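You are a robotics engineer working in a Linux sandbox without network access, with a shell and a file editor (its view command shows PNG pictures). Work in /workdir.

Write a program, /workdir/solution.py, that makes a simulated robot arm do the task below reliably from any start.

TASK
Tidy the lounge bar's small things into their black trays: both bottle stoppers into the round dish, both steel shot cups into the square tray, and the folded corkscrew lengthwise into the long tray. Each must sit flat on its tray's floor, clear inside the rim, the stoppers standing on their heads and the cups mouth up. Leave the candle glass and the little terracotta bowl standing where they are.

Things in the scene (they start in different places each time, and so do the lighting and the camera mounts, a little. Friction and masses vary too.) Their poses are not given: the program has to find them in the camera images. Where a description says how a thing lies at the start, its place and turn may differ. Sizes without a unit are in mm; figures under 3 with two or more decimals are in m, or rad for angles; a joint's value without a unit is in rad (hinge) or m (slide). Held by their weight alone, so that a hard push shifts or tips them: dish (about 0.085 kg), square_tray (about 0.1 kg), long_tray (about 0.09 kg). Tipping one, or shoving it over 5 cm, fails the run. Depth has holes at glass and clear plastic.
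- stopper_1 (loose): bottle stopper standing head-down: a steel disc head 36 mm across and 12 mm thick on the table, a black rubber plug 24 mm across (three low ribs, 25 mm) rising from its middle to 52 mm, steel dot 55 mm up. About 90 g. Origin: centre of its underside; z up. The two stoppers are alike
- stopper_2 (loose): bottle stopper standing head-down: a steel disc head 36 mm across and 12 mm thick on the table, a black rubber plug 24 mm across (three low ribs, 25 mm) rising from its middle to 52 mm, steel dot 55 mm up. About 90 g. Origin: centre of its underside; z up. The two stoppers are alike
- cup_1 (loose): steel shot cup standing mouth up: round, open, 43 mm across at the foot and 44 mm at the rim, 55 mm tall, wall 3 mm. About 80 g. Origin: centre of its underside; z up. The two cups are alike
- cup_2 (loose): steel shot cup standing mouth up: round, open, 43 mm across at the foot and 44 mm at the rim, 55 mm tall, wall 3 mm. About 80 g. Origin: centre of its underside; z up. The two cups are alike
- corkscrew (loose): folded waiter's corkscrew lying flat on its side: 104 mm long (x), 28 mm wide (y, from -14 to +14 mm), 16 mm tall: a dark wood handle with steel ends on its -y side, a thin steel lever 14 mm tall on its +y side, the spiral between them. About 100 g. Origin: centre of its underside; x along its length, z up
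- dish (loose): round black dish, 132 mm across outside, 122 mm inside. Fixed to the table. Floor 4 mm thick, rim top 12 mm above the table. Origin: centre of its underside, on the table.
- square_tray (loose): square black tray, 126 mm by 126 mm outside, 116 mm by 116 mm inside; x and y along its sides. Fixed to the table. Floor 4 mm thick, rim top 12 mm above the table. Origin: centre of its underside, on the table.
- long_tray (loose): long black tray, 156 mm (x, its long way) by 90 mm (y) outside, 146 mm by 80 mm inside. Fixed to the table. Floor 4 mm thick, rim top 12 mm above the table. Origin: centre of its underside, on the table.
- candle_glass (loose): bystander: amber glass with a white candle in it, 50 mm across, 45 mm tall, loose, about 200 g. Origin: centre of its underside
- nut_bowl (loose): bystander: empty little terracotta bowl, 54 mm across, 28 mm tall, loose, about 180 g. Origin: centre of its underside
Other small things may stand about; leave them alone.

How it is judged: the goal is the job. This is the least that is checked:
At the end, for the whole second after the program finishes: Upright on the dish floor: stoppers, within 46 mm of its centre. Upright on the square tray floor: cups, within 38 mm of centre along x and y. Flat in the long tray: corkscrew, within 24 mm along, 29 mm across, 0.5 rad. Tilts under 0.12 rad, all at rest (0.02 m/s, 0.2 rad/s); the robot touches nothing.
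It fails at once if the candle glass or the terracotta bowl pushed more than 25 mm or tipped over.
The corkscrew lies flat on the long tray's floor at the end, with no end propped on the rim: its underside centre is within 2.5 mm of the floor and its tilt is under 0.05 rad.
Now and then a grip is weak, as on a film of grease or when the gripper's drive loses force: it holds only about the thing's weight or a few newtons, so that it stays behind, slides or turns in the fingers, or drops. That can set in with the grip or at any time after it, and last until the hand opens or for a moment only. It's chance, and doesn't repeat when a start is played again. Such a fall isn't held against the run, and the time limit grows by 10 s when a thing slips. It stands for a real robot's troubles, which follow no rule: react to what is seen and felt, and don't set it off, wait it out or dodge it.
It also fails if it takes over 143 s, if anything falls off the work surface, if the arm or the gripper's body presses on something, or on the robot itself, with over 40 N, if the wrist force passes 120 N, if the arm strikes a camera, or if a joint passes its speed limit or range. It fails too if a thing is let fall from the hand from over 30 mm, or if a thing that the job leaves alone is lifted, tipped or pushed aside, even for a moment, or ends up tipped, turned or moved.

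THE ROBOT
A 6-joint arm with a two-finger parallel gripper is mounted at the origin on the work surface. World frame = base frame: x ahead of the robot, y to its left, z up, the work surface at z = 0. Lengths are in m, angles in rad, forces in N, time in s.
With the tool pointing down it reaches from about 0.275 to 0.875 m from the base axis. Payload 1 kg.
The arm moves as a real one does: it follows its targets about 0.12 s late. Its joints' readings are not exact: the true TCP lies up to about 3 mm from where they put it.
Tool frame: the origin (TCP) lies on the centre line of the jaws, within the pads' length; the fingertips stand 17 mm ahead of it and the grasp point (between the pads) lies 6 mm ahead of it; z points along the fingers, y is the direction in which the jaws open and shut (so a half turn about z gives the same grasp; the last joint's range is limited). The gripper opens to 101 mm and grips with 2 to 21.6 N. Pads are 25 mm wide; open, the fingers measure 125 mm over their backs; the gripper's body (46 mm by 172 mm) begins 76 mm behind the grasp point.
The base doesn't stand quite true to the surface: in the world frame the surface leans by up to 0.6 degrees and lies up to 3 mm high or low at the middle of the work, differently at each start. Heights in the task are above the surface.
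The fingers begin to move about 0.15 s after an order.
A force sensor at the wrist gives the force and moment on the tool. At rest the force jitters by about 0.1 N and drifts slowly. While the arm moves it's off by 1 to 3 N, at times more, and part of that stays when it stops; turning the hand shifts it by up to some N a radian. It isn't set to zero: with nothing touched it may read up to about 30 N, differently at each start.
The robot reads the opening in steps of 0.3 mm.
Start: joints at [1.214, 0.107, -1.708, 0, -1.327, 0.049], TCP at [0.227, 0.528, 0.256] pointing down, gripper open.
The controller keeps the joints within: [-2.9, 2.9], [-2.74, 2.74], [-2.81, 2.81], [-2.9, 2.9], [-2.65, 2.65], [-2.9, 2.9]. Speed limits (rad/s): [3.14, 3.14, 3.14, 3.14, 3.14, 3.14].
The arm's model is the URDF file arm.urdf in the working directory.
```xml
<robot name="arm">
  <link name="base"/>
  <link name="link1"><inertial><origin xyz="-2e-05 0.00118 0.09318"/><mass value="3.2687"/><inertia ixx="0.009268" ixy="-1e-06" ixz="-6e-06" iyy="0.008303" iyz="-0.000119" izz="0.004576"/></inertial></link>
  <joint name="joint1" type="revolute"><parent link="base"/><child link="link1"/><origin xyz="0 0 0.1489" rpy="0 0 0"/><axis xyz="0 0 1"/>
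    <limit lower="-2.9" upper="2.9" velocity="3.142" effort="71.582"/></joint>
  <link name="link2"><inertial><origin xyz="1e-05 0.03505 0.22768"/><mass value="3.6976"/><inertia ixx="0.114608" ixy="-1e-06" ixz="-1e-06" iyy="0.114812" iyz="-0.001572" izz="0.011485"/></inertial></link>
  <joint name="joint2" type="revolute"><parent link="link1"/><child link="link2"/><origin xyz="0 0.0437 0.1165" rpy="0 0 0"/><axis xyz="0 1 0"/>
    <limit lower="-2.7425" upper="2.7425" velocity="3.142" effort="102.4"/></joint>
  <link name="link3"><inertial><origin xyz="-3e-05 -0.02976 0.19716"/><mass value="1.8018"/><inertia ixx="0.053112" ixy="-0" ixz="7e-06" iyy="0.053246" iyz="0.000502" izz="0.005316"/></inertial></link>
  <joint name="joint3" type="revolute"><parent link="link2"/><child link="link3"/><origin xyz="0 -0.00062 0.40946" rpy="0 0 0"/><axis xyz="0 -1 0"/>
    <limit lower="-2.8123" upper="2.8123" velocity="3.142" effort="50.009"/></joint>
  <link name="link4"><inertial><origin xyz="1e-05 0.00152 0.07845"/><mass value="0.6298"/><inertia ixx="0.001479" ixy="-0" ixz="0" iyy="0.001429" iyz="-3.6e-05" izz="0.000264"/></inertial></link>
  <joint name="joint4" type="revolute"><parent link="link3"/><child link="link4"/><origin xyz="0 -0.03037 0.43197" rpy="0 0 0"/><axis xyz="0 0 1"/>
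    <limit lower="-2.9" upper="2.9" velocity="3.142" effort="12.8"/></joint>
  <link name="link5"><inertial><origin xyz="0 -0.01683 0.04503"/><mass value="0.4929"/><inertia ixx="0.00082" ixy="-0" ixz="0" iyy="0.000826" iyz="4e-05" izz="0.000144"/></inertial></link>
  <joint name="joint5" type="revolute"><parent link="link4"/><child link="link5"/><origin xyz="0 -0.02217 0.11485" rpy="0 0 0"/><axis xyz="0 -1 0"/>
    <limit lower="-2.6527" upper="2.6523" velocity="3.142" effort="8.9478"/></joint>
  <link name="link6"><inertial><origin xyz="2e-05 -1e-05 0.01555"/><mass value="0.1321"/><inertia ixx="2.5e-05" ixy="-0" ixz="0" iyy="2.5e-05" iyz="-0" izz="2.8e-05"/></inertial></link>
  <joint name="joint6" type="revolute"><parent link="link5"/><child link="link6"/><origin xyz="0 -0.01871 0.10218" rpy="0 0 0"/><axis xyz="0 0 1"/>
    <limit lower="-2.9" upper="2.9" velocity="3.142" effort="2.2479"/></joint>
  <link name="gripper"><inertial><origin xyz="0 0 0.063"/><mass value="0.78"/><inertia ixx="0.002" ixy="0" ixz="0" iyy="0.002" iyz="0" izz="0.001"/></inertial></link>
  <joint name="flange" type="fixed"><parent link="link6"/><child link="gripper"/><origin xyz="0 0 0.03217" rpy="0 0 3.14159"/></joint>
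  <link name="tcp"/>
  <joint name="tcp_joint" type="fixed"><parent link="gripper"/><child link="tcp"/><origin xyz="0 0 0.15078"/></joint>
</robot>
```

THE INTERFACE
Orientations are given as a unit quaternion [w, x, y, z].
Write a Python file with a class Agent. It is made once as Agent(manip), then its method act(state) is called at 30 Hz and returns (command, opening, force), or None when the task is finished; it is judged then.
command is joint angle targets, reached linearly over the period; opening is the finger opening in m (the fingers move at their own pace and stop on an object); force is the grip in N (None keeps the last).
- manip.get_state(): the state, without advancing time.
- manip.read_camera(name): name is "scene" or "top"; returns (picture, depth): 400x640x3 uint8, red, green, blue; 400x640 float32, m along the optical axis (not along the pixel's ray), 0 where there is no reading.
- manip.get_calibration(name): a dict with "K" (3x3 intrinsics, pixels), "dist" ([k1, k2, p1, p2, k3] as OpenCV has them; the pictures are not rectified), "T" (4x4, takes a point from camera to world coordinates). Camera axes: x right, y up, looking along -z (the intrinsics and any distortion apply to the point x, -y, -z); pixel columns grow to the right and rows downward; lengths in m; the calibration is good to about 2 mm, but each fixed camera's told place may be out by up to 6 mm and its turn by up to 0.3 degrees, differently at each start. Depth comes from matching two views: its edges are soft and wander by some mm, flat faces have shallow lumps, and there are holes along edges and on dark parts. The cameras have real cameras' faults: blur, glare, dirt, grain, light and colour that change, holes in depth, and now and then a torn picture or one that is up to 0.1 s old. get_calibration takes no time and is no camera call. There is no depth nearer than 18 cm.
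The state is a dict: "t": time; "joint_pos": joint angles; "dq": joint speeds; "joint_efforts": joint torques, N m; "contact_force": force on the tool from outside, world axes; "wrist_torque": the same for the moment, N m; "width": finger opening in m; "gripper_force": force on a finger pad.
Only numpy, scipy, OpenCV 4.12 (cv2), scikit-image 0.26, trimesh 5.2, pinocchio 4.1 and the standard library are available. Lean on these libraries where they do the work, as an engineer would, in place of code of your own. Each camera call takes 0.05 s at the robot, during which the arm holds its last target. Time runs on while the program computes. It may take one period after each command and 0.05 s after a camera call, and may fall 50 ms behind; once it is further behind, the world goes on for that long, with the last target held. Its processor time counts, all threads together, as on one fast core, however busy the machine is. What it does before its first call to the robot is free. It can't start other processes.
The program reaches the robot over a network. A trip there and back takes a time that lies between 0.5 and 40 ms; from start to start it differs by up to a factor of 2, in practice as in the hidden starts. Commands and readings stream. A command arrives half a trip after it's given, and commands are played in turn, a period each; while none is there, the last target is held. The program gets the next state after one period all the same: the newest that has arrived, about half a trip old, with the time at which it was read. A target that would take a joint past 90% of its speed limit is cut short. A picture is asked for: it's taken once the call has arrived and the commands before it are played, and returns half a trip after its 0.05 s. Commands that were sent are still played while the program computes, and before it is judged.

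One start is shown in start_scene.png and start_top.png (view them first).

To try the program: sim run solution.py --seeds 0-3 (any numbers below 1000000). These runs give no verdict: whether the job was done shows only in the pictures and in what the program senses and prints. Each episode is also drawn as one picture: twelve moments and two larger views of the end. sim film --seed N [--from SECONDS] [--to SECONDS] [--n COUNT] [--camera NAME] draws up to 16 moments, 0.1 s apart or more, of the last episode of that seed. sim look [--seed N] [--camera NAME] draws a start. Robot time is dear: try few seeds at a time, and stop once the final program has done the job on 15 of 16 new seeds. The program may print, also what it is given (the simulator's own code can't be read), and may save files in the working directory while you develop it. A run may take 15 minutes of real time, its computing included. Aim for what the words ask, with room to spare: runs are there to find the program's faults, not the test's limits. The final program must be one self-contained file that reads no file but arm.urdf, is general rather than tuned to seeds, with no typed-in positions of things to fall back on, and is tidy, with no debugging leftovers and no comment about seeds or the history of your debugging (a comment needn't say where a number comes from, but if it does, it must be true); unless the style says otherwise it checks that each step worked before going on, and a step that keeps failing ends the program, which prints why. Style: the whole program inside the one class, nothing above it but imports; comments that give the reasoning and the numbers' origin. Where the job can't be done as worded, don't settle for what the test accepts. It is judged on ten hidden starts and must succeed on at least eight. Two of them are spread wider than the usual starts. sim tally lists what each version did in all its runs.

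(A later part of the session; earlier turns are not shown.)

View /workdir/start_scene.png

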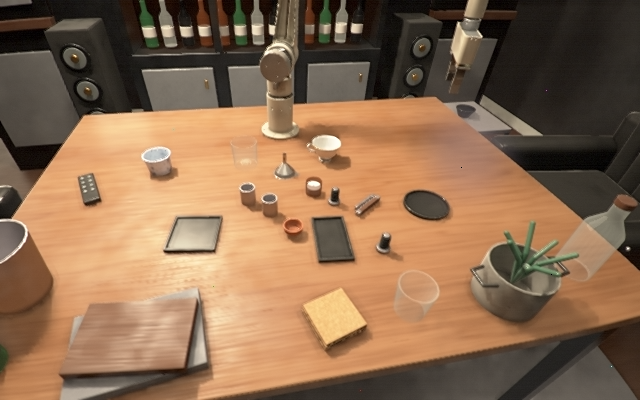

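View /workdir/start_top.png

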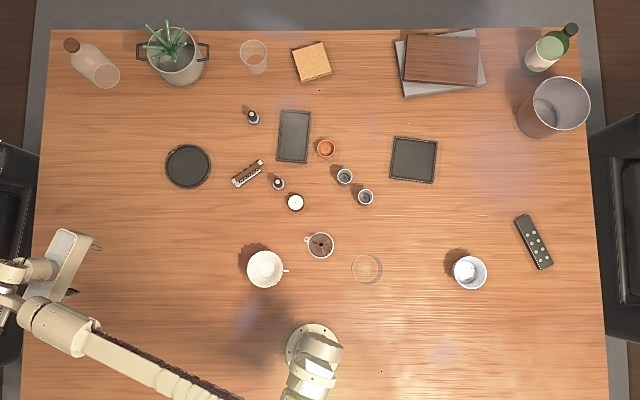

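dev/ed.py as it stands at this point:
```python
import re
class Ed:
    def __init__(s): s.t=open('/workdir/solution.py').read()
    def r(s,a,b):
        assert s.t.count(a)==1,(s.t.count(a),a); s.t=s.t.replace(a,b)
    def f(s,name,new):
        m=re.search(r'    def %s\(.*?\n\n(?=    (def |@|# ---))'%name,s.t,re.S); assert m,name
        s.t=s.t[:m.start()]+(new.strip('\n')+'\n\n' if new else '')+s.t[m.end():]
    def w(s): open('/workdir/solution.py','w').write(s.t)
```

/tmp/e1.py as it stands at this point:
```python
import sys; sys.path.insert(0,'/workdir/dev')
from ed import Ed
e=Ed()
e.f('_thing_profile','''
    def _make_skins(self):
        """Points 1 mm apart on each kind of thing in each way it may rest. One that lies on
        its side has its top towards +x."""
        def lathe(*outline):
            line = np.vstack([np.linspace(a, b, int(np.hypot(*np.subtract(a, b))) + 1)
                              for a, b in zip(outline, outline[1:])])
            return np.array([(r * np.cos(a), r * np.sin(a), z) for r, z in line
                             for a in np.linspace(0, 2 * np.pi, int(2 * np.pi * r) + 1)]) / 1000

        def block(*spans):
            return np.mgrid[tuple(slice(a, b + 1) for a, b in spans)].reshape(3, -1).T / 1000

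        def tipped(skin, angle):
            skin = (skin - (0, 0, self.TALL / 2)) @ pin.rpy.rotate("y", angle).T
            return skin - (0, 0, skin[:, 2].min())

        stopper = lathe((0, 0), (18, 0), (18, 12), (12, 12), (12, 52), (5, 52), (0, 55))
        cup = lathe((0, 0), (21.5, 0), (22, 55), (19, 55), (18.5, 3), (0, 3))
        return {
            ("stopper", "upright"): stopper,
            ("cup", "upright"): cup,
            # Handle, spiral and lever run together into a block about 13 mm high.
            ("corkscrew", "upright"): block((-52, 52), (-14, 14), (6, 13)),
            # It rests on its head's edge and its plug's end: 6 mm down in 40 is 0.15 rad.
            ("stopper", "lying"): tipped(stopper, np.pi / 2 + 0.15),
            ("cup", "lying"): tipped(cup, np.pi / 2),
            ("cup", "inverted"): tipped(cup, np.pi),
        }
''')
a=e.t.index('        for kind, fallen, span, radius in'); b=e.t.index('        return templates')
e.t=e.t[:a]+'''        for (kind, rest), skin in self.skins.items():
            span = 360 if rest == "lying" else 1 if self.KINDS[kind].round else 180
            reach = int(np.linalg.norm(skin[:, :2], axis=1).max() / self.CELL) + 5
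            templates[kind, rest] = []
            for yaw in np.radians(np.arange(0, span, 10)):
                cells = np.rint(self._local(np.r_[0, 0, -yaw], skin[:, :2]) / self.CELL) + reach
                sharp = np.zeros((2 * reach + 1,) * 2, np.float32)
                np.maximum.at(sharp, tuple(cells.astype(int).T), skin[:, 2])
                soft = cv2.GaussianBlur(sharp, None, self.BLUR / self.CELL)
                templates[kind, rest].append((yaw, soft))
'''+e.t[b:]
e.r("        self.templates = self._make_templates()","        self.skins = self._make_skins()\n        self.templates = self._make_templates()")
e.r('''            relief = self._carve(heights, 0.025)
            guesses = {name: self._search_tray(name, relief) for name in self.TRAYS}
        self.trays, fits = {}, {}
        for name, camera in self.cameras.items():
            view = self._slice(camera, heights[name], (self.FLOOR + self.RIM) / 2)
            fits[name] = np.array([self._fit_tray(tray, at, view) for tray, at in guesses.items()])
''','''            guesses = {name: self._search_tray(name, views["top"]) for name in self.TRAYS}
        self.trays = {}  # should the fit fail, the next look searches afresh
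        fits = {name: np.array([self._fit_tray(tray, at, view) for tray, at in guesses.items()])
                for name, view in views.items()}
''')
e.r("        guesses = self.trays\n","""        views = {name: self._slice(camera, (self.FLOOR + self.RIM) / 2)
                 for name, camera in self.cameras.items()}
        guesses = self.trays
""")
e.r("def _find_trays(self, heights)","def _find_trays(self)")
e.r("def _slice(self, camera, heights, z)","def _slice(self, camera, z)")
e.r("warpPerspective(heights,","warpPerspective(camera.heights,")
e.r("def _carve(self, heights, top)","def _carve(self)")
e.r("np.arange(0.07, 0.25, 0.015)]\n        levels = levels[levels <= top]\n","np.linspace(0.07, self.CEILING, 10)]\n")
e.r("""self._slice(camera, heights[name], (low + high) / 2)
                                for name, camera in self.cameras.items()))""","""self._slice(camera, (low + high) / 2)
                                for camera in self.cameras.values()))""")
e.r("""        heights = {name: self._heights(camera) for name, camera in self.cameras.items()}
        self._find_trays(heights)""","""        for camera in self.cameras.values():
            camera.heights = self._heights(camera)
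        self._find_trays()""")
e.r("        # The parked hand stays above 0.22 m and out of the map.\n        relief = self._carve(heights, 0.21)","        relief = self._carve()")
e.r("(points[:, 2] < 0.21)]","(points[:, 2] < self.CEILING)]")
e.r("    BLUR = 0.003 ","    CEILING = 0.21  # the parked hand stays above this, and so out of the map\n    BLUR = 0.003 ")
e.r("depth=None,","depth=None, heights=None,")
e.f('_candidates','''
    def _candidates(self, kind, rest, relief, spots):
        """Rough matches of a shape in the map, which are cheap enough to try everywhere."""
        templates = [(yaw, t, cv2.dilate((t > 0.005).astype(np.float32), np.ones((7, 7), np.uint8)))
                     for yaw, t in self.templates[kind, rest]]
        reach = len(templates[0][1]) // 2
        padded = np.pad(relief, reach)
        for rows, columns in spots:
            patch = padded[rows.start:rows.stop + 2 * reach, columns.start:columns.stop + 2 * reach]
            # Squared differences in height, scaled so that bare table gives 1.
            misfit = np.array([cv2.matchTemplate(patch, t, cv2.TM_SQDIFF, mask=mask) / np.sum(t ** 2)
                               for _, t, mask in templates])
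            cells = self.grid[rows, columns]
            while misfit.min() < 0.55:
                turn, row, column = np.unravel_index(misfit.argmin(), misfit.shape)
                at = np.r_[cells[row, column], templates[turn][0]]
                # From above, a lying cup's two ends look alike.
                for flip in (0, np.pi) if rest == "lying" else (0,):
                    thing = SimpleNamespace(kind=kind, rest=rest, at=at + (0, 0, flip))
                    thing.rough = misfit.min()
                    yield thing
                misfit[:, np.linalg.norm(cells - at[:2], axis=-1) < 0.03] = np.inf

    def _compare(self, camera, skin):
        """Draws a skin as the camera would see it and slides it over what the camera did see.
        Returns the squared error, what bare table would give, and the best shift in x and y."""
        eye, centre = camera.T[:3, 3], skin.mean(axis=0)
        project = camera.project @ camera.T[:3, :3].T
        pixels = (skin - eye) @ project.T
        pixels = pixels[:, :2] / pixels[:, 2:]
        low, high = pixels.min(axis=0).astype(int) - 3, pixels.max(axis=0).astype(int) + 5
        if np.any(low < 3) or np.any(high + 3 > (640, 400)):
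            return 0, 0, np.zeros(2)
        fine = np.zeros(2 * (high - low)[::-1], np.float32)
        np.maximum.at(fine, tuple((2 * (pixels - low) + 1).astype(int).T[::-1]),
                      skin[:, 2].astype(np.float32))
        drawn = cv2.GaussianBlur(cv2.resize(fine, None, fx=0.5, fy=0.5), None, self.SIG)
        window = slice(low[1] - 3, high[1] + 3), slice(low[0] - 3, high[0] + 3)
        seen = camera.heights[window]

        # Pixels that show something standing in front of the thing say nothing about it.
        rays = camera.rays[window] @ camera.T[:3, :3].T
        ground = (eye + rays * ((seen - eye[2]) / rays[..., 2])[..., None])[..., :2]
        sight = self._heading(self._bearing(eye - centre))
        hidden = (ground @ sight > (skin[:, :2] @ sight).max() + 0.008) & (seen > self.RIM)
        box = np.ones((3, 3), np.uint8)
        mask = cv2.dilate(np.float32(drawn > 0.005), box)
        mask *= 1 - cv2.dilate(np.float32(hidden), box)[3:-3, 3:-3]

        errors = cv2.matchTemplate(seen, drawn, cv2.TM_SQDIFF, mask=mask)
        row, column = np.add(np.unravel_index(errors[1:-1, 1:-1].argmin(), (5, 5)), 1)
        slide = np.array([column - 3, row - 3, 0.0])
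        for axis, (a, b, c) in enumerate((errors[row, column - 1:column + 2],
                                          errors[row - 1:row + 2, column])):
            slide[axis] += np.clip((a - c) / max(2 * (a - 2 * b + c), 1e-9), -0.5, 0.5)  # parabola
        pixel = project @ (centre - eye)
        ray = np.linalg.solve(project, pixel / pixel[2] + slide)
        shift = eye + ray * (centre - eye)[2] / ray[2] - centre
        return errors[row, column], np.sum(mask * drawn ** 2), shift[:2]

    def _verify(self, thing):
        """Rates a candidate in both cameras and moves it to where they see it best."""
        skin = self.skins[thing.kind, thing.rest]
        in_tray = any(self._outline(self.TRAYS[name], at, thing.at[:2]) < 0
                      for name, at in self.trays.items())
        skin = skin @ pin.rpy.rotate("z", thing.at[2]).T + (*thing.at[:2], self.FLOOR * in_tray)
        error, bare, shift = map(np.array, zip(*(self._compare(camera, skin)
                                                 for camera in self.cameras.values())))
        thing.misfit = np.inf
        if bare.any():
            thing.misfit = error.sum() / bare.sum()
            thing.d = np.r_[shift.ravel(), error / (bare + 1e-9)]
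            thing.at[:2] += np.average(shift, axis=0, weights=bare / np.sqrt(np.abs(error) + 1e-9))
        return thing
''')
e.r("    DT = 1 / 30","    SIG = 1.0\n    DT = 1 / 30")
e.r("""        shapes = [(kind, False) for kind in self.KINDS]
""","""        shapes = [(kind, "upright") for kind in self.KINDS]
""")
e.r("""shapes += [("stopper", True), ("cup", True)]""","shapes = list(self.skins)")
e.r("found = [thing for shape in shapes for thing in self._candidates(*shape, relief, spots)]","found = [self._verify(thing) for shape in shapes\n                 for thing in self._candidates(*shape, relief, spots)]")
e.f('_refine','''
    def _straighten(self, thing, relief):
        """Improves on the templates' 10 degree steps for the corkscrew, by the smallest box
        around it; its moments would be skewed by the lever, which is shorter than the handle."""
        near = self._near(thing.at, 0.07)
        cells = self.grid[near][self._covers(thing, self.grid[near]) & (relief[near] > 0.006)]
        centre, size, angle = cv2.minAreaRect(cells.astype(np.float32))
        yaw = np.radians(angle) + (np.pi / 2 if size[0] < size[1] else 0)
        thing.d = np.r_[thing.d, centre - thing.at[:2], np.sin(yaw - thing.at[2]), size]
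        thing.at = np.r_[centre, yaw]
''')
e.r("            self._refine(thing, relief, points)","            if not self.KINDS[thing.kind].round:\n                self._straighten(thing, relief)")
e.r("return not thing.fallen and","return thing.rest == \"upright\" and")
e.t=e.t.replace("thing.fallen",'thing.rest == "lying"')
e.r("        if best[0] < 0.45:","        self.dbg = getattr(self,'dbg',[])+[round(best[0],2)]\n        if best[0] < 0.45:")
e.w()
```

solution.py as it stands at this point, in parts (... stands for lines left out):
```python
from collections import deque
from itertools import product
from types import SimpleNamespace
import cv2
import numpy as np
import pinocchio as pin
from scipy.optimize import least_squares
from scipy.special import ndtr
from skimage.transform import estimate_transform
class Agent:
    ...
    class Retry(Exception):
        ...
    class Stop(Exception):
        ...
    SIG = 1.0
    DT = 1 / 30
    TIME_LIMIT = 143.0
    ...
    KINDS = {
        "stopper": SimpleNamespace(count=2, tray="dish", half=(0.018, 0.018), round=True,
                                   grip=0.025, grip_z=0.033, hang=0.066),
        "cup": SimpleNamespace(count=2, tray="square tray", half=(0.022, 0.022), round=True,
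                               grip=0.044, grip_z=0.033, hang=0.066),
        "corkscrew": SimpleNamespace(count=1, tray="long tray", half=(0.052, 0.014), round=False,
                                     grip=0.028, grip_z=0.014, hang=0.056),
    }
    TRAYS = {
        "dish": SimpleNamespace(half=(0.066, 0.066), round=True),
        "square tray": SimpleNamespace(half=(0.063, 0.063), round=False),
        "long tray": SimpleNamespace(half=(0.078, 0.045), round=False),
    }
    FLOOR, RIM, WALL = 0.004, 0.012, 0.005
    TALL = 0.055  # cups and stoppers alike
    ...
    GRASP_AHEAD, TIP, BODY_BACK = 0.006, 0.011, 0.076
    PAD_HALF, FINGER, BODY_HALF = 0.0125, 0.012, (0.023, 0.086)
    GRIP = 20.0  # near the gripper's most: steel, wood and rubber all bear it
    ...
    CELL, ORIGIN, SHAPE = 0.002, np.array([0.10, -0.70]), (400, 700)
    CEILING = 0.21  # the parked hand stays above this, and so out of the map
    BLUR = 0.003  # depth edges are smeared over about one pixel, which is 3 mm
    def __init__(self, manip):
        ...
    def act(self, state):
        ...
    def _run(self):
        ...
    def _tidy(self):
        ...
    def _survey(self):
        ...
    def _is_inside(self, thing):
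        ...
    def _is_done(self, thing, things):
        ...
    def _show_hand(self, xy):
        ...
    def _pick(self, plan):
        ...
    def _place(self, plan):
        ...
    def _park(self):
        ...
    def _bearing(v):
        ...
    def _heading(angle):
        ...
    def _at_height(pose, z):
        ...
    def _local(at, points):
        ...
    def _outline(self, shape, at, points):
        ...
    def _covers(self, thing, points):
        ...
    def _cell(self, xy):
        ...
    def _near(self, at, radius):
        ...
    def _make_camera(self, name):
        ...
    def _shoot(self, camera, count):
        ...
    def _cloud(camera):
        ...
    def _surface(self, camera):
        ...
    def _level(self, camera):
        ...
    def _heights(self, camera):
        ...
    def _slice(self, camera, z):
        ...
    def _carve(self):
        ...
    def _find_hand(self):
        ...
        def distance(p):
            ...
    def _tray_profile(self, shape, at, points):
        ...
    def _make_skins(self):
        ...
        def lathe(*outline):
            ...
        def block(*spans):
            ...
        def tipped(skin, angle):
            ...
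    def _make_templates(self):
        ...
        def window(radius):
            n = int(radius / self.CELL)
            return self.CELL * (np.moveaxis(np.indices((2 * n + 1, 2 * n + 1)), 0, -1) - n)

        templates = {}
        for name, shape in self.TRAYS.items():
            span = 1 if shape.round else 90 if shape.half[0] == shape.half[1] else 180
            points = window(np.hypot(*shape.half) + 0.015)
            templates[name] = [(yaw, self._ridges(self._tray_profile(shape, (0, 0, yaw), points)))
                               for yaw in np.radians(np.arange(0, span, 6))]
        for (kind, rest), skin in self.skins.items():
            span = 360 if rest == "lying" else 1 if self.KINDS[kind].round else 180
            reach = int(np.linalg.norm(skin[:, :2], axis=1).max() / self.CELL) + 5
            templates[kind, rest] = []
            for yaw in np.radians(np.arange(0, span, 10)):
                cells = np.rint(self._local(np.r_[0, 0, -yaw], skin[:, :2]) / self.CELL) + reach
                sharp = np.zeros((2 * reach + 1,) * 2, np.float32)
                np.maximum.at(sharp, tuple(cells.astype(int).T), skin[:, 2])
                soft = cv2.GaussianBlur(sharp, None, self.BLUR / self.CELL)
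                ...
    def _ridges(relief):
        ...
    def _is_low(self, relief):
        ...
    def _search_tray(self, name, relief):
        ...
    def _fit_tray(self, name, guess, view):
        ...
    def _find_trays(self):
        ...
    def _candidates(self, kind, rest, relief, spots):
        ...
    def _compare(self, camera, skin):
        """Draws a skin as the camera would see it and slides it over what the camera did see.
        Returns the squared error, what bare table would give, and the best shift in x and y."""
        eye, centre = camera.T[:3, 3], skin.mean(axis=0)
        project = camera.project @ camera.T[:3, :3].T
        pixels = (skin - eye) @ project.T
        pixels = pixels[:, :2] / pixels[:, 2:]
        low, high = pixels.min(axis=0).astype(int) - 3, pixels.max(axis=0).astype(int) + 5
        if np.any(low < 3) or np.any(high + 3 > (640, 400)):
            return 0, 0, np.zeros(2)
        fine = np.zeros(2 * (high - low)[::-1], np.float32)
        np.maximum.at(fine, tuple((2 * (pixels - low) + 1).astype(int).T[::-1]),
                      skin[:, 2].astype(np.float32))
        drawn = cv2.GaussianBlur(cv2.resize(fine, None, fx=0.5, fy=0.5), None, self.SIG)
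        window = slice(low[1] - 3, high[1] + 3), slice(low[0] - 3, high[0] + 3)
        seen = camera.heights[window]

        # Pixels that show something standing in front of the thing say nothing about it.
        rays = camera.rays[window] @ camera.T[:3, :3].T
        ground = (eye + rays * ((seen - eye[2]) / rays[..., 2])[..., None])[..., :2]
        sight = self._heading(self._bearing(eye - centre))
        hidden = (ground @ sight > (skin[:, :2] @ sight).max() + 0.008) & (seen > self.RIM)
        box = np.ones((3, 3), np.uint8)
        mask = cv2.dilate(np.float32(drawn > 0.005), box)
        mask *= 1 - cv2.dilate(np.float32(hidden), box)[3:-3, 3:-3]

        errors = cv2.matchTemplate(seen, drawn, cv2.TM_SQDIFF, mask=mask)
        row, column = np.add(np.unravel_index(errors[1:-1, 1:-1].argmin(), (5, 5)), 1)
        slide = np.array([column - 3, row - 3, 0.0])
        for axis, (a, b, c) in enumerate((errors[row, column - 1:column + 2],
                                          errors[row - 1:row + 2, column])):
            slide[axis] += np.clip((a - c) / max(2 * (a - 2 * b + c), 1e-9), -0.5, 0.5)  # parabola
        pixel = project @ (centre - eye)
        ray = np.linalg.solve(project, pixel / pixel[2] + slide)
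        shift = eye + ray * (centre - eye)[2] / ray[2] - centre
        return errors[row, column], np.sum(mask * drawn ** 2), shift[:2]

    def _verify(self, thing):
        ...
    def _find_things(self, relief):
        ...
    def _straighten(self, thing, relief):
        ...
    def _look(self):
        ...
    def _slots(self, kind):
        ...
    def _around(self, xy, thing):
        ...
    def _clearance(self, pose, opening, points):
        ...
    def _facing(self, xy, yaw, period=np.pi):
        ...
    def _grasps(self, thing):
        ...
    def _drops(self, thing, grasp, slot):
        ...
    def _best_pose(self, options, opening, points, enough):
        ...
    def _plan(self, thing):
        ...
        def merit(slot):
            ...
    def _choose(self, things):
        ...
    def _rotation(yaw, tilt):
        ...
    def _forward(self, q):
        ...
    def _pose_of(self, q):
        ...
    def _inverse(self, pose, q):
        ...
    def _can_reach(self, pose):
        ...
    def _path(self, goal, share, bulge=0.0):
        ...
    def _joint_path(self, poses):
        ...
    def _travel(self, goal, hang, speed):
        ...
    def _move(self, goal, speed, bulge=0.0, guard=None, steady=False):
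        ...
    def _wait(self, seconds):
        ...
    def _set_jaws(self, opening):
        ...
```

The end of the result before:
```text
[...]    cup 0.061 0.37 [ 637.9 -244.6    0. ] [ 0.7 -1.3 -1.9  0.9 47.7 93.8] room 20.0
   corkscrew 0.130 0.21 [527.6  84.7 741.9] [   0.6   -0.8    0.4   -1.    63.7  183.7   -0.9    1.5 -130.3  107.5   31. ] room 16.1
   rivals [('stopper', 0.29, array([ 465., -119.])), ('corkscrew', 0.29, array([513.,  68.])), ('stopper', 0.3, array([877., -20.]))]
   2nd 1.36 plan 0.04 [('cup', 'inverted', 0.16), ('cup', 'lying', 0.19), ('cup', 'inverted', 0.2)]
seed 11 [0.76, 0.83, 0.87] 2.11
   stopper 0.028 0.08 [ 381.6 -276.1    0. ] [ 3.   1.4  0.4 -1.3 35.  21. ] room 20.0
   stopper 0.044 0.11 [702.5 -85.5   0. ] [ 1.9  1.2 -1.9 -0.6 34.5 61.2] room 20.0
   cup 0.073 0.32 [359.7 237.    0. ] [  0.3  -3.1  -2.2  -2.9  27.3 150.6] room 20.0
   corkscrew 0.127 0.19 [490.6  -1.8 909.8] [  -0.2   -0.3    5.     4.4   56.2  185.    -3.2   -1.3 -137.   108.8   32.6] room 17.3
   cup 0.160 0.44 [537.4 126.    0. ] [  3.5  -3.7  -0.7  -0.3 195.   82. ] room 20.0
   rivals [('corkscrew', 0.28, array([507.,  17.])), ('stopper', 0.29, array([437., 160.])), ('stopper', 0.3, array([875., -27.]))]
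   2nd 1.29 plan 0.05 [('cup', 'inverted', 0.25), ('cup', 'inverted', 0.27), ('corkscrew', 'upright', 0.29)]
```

```bash
cd /workdir; cat > /tmp/e2.py <<'E'
import sys; sys.path.insert(0,'/workdir/dev')
from ed import Ed
e=Ed()
a=e.t.index("        # Pixels that show something standing in front"); b=e.t.index("        errors = cv2.matchTemplate(seen")
e.t=e.t[:a]+'''        # Leave out what stands in front of the thing, and what shows behind its outline.
        rays = camera.rays[window] @ camera.T[:3, :3].T
        ground = (eye + rays * ((seen - eye[2]) / rays[..., 2])[..., None])[..., :2]
        sight = self._heading(self._bearing(eye - centre))
        own, nearness = skin[:, :2] @ sight, ground @ sight
        box = np.ones((3, 3), np.uint8)
        before, behind = (cv2.dilate(np.uint8(there & (seen > self.RIM)), box)[3:-3, 3:-3] > 0
                          for there in (nearness > own.max() + 0.008, nearness < own.min() - 0.03))
        mask = cv2.dilate(np.float32(drawn > 0.005), box)
        mask[before | (behind & (seen[3:-3, 3:-3] > drawn))] = 0
        if np.sum(mask * np.isnan(camera.depth[window][3:-3, 3:-3])) > 0.5 * np.sum(drawn > 0.005):
            return 1, 0, np.zeros(2)  # mostly holes: glass, which none of our things is

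'''+e.t[b:]
e.r("""                soft = cv2.GaussianBlur(sharp,""","""                # The slanting views see only about half way down a cup's hollow.
                disc = cv2.getStructuringElement(cv2.MORPH_ELLIPSE, (21, 21))
                filled = cv2.morphologyEx(np.pad(sharp, 10), cv2.MORPH_CLOSE, disc)[10:-10, 10:-10]
                soft = cv2.GaussianBlur((sharp + filled) / 2,""")
e.w()
E
python /tmp/e2.py;  OMP_NUM_THREADS=1 OPENBLAS_NUM_THREADS=1 python dev/off.py | cut -c1-125 | grep -v -e '   stopper' -e 2nd
cat > dev/wrap.py <<'E'

Base = Agent
import pickle
np.set_printoptions(precision=1,suppress=True,linewidth=200)
class Agent(Base):
    V=True
    def __init__(s,m):
        super().__init__(m); s.log=[]; s.looks=[]; s.ph=''
        s.cal={c:m.get_calibration(c) for c in s.cameras}; s.id=int(abs(s.cal['top']['T'][0][3])*1e7)
    def rel(s,th):
        o=[]
        for t in sorted(th,key=lambda t:t.kind):
            at=s.trays[s.KINDS[t.kind].tray]
            o.append('%s%s %s m%.2f'%(t.kind[:3],'' if t.rest=='upright' else '!'+t.rest,s._local(at,t.at[:2])*1e3,t.misfit)+(' a%.2f'%np.arctan(np.tan(t.at[2]-at[2])) if t.kind=='corkscrew' else ''))
        return '; '.join(o)
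    def _look(s):
        try: s.th=super()._look()
        finally: s.looks.append((s.state['t'],{c:k.depth for c,k in s.cameras.items()}))
        if s.V or any(t.rest!='upright' for t in s.th): print('%.1f look'%s.state['t'],s.rel(s.th))
        return s.th
    def _find_hand(s):
        b=s.base.translation.copy(); yield from super()._find_hand(); s.sh=(s.base.translation-b)*1e3
    def _pick(s,p):
        s.ph='pick'; yield from super()._pick(p); s.tp=s.state['t']
        if s.V: print('%.1f pick'%s.tp,p.thing.kind,p.grasp[:2]*1e3,'room %.0f w %.1f'%(p.room*1e3,s.held_width*1e3),'hand',s.sh,'slot',s._local(s.trays[s.KINDS[p.thing.kind].tray],p.drop[:2])*1e3)
    def _place(s,p):
        s.ph='place'; yield from super()._place(p); s.dz=getattr(s,'dz',[])+[(p.thing.kind[:3],round(float(s.pose[2]-p.drop[2])*1e3,1))]
    def _park(s):
        s.ph='park'; yield from super()._park()
    def act(s,st):
        r=super().act(st)
        s.log.append((st,s.ph,None if s.pose is None else s.pose.copy(),s._forward(np.array(st['joint_pos'])).translation.copy(),s.opening))
        if r is None:
            print('id',s.id,'END',s.rel(s.th)); print('dz',getattr(s,'dz',0))
            pickle.dump({'log':s.log,'looks':s.looks[-25:],'cal':s.cal},open('data/r_%d.pkl'%s.id,'wb'))
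            tiles=[]
            for c,k in s.cameras.items():
                im=cv2.remap(np.median([s.manip.read_camera(c)[0] for _ in range(3)],0).astype(np.uint8),*k.maps,1)
                for at in s.trays.values():
                    p=k.project@(np.linalg.inv(k.T)@np.r_[at[:2],.015,1])[:3]; n=int(.19*k.project[0,0]/p[2])
                    tiles.append(cv2.resize(cv2.getRectSubPix(im,(n,n),tuple(p[:2]/p[2])),(240,240),interpolation=cv2.INTER_CUBIC))
            if tiles: cv2.imwrite('data/e_%d.png'%s.id,np.hstack(tiles)[...,::-1])
        return r
E
cat > dev/go.sh <<'E'
cd /workdir; cat solution.py dev/wrap.py $2 > dev/logged.py; sim run dev/logged.py --seeds $1 | tee /tmp/o.txt | cut -c1-260
python - <<'P'
import re,os,cv2,numpy as np
t=open('/tmp/o.txt').read(); R=[]
for blk in re.split(r'(?m)^(?=seed \d+:)',t):
    m=re.match(r'seed (\d+):.*?id (\d+) END',blk,re.S)
    if m:
        s,n=m.groups(); os.rename(f'data/r_{n}.pkl',f'data/run{s}.pkl'); im=cv2.imread(f'data/e_{n}.png')
        if im is not None: cv2.putText(im,s,(4,20),0,.7,(255,255,255),2); R.append(im)
if R: cv2.imwrite('pics/ends.png',np.vstack(R))
P
E
time bash dev/go.sh 0
```

View /workdir/pics/m.png

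```text
seed 0 [0.74, 0.77, 0.8] 2.43
   cup 0.030 0.20 [634.8 -62.2   0. ] [ 2.4 -0.2 -2.4 -0.2 23.8 45.6] room 20.0
   cup 0.043 0.24 [589.3 259.    0. ] [ 2.2 -1.5 -1.1  0.5 23.2 81. ] room 20.0
   corkscrew 0.183 0.15 [ 472.1   96.2 1876.7] [  2.1  -8.5  -0.5  -1.9 197.6 173.   -0.6   7.  -43.2  32.  108. ] room 16.1
   rivals [('cup', 0.26, array([830.,  -2.])), ('cup', 0.27, array([872., -17.])), ('stopper', 0.28, array([578., 251.]))]
seed 1 [0.69, 0.77, 0.75] 2.37
   cup 0.037 0.24 [504.1 252.6   0. ] [ 0.9 -2.4 -1.5  0.9 22.4 64. ] room 20.0
   cup 0.043 0.23 [665.1 221.8   0. ] [-0.2 -2.3 -2.6 -1.8 26.8 76.8] room 20.0
   corkscrew 0.131 0.15 [ 486.4  -84.4 2717.4] [ -1.1  -1.2   1.1   0.2  97.  157.1  -1.5   2.1 -75.1  30.  111.1] room 17.5
   rivals [('corkscrew', 0.26, array([507., -94.])), ('cup', 0.26, array([843., -10.])), ('stopper', 0.28, array([652., 216.]
seed 2 [0.67, 0.78, 0.89] 2.21
   cup 0.030 0.21 [ 535.3 -308.4    0. ] [ 2.   2.  -0.2  0.9 22.6 45.3] room 20.0
   cup 0.036 0.30 [ 448.  -131.2    0. ] [-0.1  0.4  0.5  2.2 14.3 81.7] room 20.0
   corkscrew 0.132 0.18 [ 429.6   -7.4 1325.8] [  2.    1.4   1.5  -0.4  86.6 163.6  -2.1   0.1 -70.4 105.7  33. ] room 16.1
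   rivals [('cup', 0.27, array([824.,   3.])), ('stopper', 0.27, array([ 524., -299.])), ('stopper', 0.28, array([294., -21.]
seed 3 [0.74, 0.8, 0.65] 2.25
   cup 0.051 0.31 [443.   63.7   0. ] [  1.5   0.3  -0.7  -2.5  21.6 121.2] room 20.0
   cup 0.062 0.35 [502.4 -22.1   0. ] [  0.7  -2.7  -1.1   1.2  13.3 180.5] room 20.0
   corkscrew 0.166 0.28 [ 544.8 -127.2 1288.2] [  -3.7   -3.2    0.6   -0.2   94.4  235.5   -1.2    0.8 -107.8  106.3   29.9]
   rivals [('cup', 0.26, array([837.,  13.])), ('cup', 0.28, array([870., -15.])), ('stopper', 0.29, array([874., -23.]))]
seed 4 [0.7, 0.81, 0.73] 2.33
   cup 0.046 0.25 [400.6 197.4   0. ] [ 2.1 -1.1 -2.3  0.4 34.2 68.4] room 20.0
   cup 0.056 0.30 [449.7  99.9   0. ] [ 0.6 -2.6 -2.4 -0.6 37.  96.2] room 20.0
   corkscrew 0.099 0.13 [ 699.6  122.8 1687.9] [ -0.2  -2.    0.1   0.1  99.9  97.8   1.7   1.8 -57.4  31.4 108.4] room 8.3
   rivals [('cup', 0.26, array([844.,   8.])), ('corkscrew', 0.26, array([700.,  99.])), ('cup', 0.27, array([868., -16.]))]
seed 5 [0.78, 0.75, 0.75] 2.37
   cup 0.034 0.32 [501.6  86.6   0. ] [-0.5 -1.9 -0.2 -0.2 21.2 61.3] room 20.0
   cup 0.053 0.33 [ 489.2 -160.1    0. ] [ -0.5   2.   -1.9   1.6  16.3 132.5] room 20.0
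   corkscrew 0.149 0.19 [ 691.8  -63.5 1605.3] [  -0.    -0.2   -0.    -0.7  112.5  199.7   -2.1   -1.  -139.6   30.5  102.1]
   rivals [('cup', 0.26, array([841., -13.])), ('stopper', 0.27, array([295., -28.])), ('cup', 0.27, array([872., -18.]))]
seed 6 [0.72, 0.8, 0.81] 2.21
   cup 0.032 0.26 [ 528.4 -123.1    0. ] [ 0.7 -1.8 -0.2  0.6 19.9 56.5] room 20.0
   cup 0.045 0.20 [619.  229.7   0. ] [ 2.2 -2.1 -1.7 -2.8 26.8 81.4] room 20.0
   corkscrew 0.168 0.20 [ 422.4   84.2 1508.4] [  1.    0.5  -1.6  -1.7  93.5 212.6  -3.4   0.7 -62.4 104.8  31.4] room 16.1
   rivals [('cup', 0.27, array([844.,   9.])), ('stopper', 0.29, array([ 517., -113.])), ('cup', 0.29, array([871., -16.]))]
seed 7 [0.77, 0.76, 0.72] 1.45
   cup 0.033 0.24 [ 436.9 -234.2    0. ] [ 1.6  2.  -1.2  1.4 15.4 70.7] room 20.0
   cup 0.047 0.27 [452.1 183.1   0. ] [ 1.2 -1.3 -2.4 -0.  29.  82.3] room 20.0
   corkscrew 0.129 0.17 [ 636.6 -232.   856.7] [  1.   -0.6  -0.2   0.  115.8 147.8  -1.9   0.3 -16.  100.9  31.3] room 16.0
   rivals [('cup', 0.26, array([843.,  12.])), ('stopper', 0.27, array([292., -20.])), ('cup', 0.29, array([869., -14.]))]
seed 8 [0.75, 0.76, 0.73] 1.39
   cup 0.040 0.22 [408.2 247.4   0. ] [ 4.2 -2.3 -3.1 -3.3 18.3 78.5] room 20.0
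   cup 0.040 0.24 [515.6 174.9   0. ] [ 1.  -1.3 -3.  -0.6 32.2 56.5] room 20.0
   corkscrew 0.138 0.13 [486.3   4.1 321.8] [  2.1  -0.7   1.1  -0.9 126.6 147.1   0.7   0.9 -27.3 111.9  30.4] room 16.0
   rivals [('cup', 0.25, array([842.,  10.])), ('cup', 0.26, array([875., -18.])), ('corkscrew', 0.28, array([464.,  -3.]))]
seed 9 [0.82, 0.8, 0.72] 1.47
   cup 0.031 0.23 [614.6 193.    0. ] [ 1.8 -1.4 -2.5  0.1 19.2 55. ] room 20.0
   cup 0.070 0.26 [350.3 274.    0. ] [  2.9  -2.2   0.9  -1.3  33.8 124.3] room 20.0
   corkscrew 0.124 0.17 [ 623.8 -228.3 2183.3] [  2.3  -1.   -0.6   0.2  80.4 183.9  -1.4  -1.8 -85.5  30.6 108.8] room 16.1
   rivals [('corkscrew', 0.27, array([ 611., -208.])), ('stopper', 0.27, array([599., 188.])), ('cup', 0.28, array([844.,  -2
seed 10 [0.74, 0.78, 0.75] 2.16
   cup 0.048 0.19 [490.3 162.9   0. ] [  3.4  -0.9  -1.5  -1.7  20.7 104.7] room 20.0
   cup 0.060 0.21 [ 637.9 -244.6    0. ] [ 0.7 -1.3 -1.9  0.9 46.6 93.8] room 20.0
   corkscrew 0.130 0.21 [527.6  84.7 741.9] [   0.6   -0.8    0.4   -1.    63.7  183.7   -0.9    1.5 -130.3  107.5   31. ] ro
   rivals [('cup', 0.25, array([848.,  15.])), ('cup', 0.25, array([874., -11.])), ('stopper', 0.28, array([299., -20.]))]
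seed 11 [0.76, 0.83, 0.87] 2.19
   cup 0.073 0.28 [359.4 237.    0. ] [ -0.1  -3.1  -2.2  -2.9  26.5 150.6] room 20.0
   corkscrew 0.127 0.19 [490.6  -1.8 909.8] [  -0.2   -0.3    5.     4.4   56.2  185.    -3.2   -1.3 -137.   108.8   32.6] ro
   cup 0.175 0.30 [537.1 126.1   0. ] [  5.1  -3.7   1.2  -0.2 214.   91.2] room 20.0
   rivals [('cup', 0.28, array([869., -20.])), ('cup', 0.28, array([836.,  -6.])), ('corkscrew', 0.28, array([507.,  17.]))]
seed 0: ran (79.47 s, 5.85 s of it while the program computed)
  peaks (forces smoothed over 0.04 s; joint_speed as a share of its limit): {'wrist_N': 5.37, 'joint_speed': 0.66}
  printed:
    0.0 look cor [189.9  17.4] m0.22 a-0.98; cup [  71.  -561.9] m0.04; cup [  72.7 -237.2] m0.04; sto [-67.8 187.1] m0.02; sto [-196.4  390.6] m0.03
    8.3 pick corkscrew [472.5  96. ] room 16 w 27.8 hand [1.3 0.8 1.4] slot [0. 0.]
    8.8 s, corkscrew: it slipped out of the fingers; looking again.
    10.7 look cor [188.9  17. ] m0.22 a-1.00; cup [  72.6 -562.1] m0.03; cup [  73.6 -237.5] m0.04; sto [-51.8 191.6] m0.03; sto [-163.7  405.4] m0.03
    16.3 pick corkscrew [473.8  96.3] room 14 w 27.8 hand [-0.1  0.  -0. ] slot [0. 0.]
    23.5 look cor [ 0.1 -0.2] m0.13 a0.04; cup [  72.1 -561.8] m0.03; cup [  73. -237.] m0.05; sto [-175.8  -93.3] m0.03; sto [-358.6 -249.5] m0.03
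    29.1 pick stopper [ 474.6 -103.8] room 20 w 23.5 hand [-1.9 -0.2 -0.3] slot [ -7.  -26.1]
    35.5 look cor [0.1 0.3] m0.13 a0.03; cup [  71.9 -561.6] m0.04; cup [  72.1 -236.4] m0.05; sto [-16.4  23.2] m0.03; sto [ 83.5 428.6] m0.03
    41.4 pick cup [588.3 259.6] room 20 w 43.0 hand [ 1.7 -1.2  0.2] slot [21.9 21.9]
    48.3 look cor [-0.5  0.8] m0.13 a0.04; cup [  72.1 -560.4] m0.04; cup [23.5 25.3] m0.04; sto [ 11.4 -26. ] m0.02; sto [-147.2 -411.4] m0.02
    53.2 pick stopper [525.9 131.2] room 20 w 23.5 hand [-0.3  0.4 -0.4] slot [-7.  26.1]
    59.7 s, stopper: no floor was felt.
    62.1 look cor [0.6 0.7] m0.13 a0.01; cup [  75.  -560.5] m0.03; cup [22.8 24.2] m0.04; sto [-21.5 -11.8] m0.03; sto [22.4 18.9] m0.03
    67.5 pick cup [634.5 -62.5] room 20 w 42.4 hand [-0.9 -0.3 -0.6] slot [-21.9 -21.9]
    76.3 look cor [ 1.4 -0. ] m0.13 a0.03; cup [22.1 25.2] m0.04; cup [-19.1 -20.1] m0.04; sto [-28.3  -2.1] m0.02; sto [24.9 -1.1] m0.03
    Done: all five things are seen in their trays.
    id 2216697 END cor [ 1.4 -0. ] m0.13 a0.03; cup [22.1 25.2] m0.04; cup [-19.1 -20.1] m0.04; sto [-28.3  -2.1] m0.02; sto [24.9 -1.1] m0.03
    dz [('cor', 0.6), ('sto', 0.6), ('cup', -1.0), ('sto', -7.0), ('cup', -2.1)]
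seed 0 drawn, picture: /workdir/pics/film_15_0.png
1 run

real	3m6.630s
user	0m0.517s
sys	0m0.062s
```

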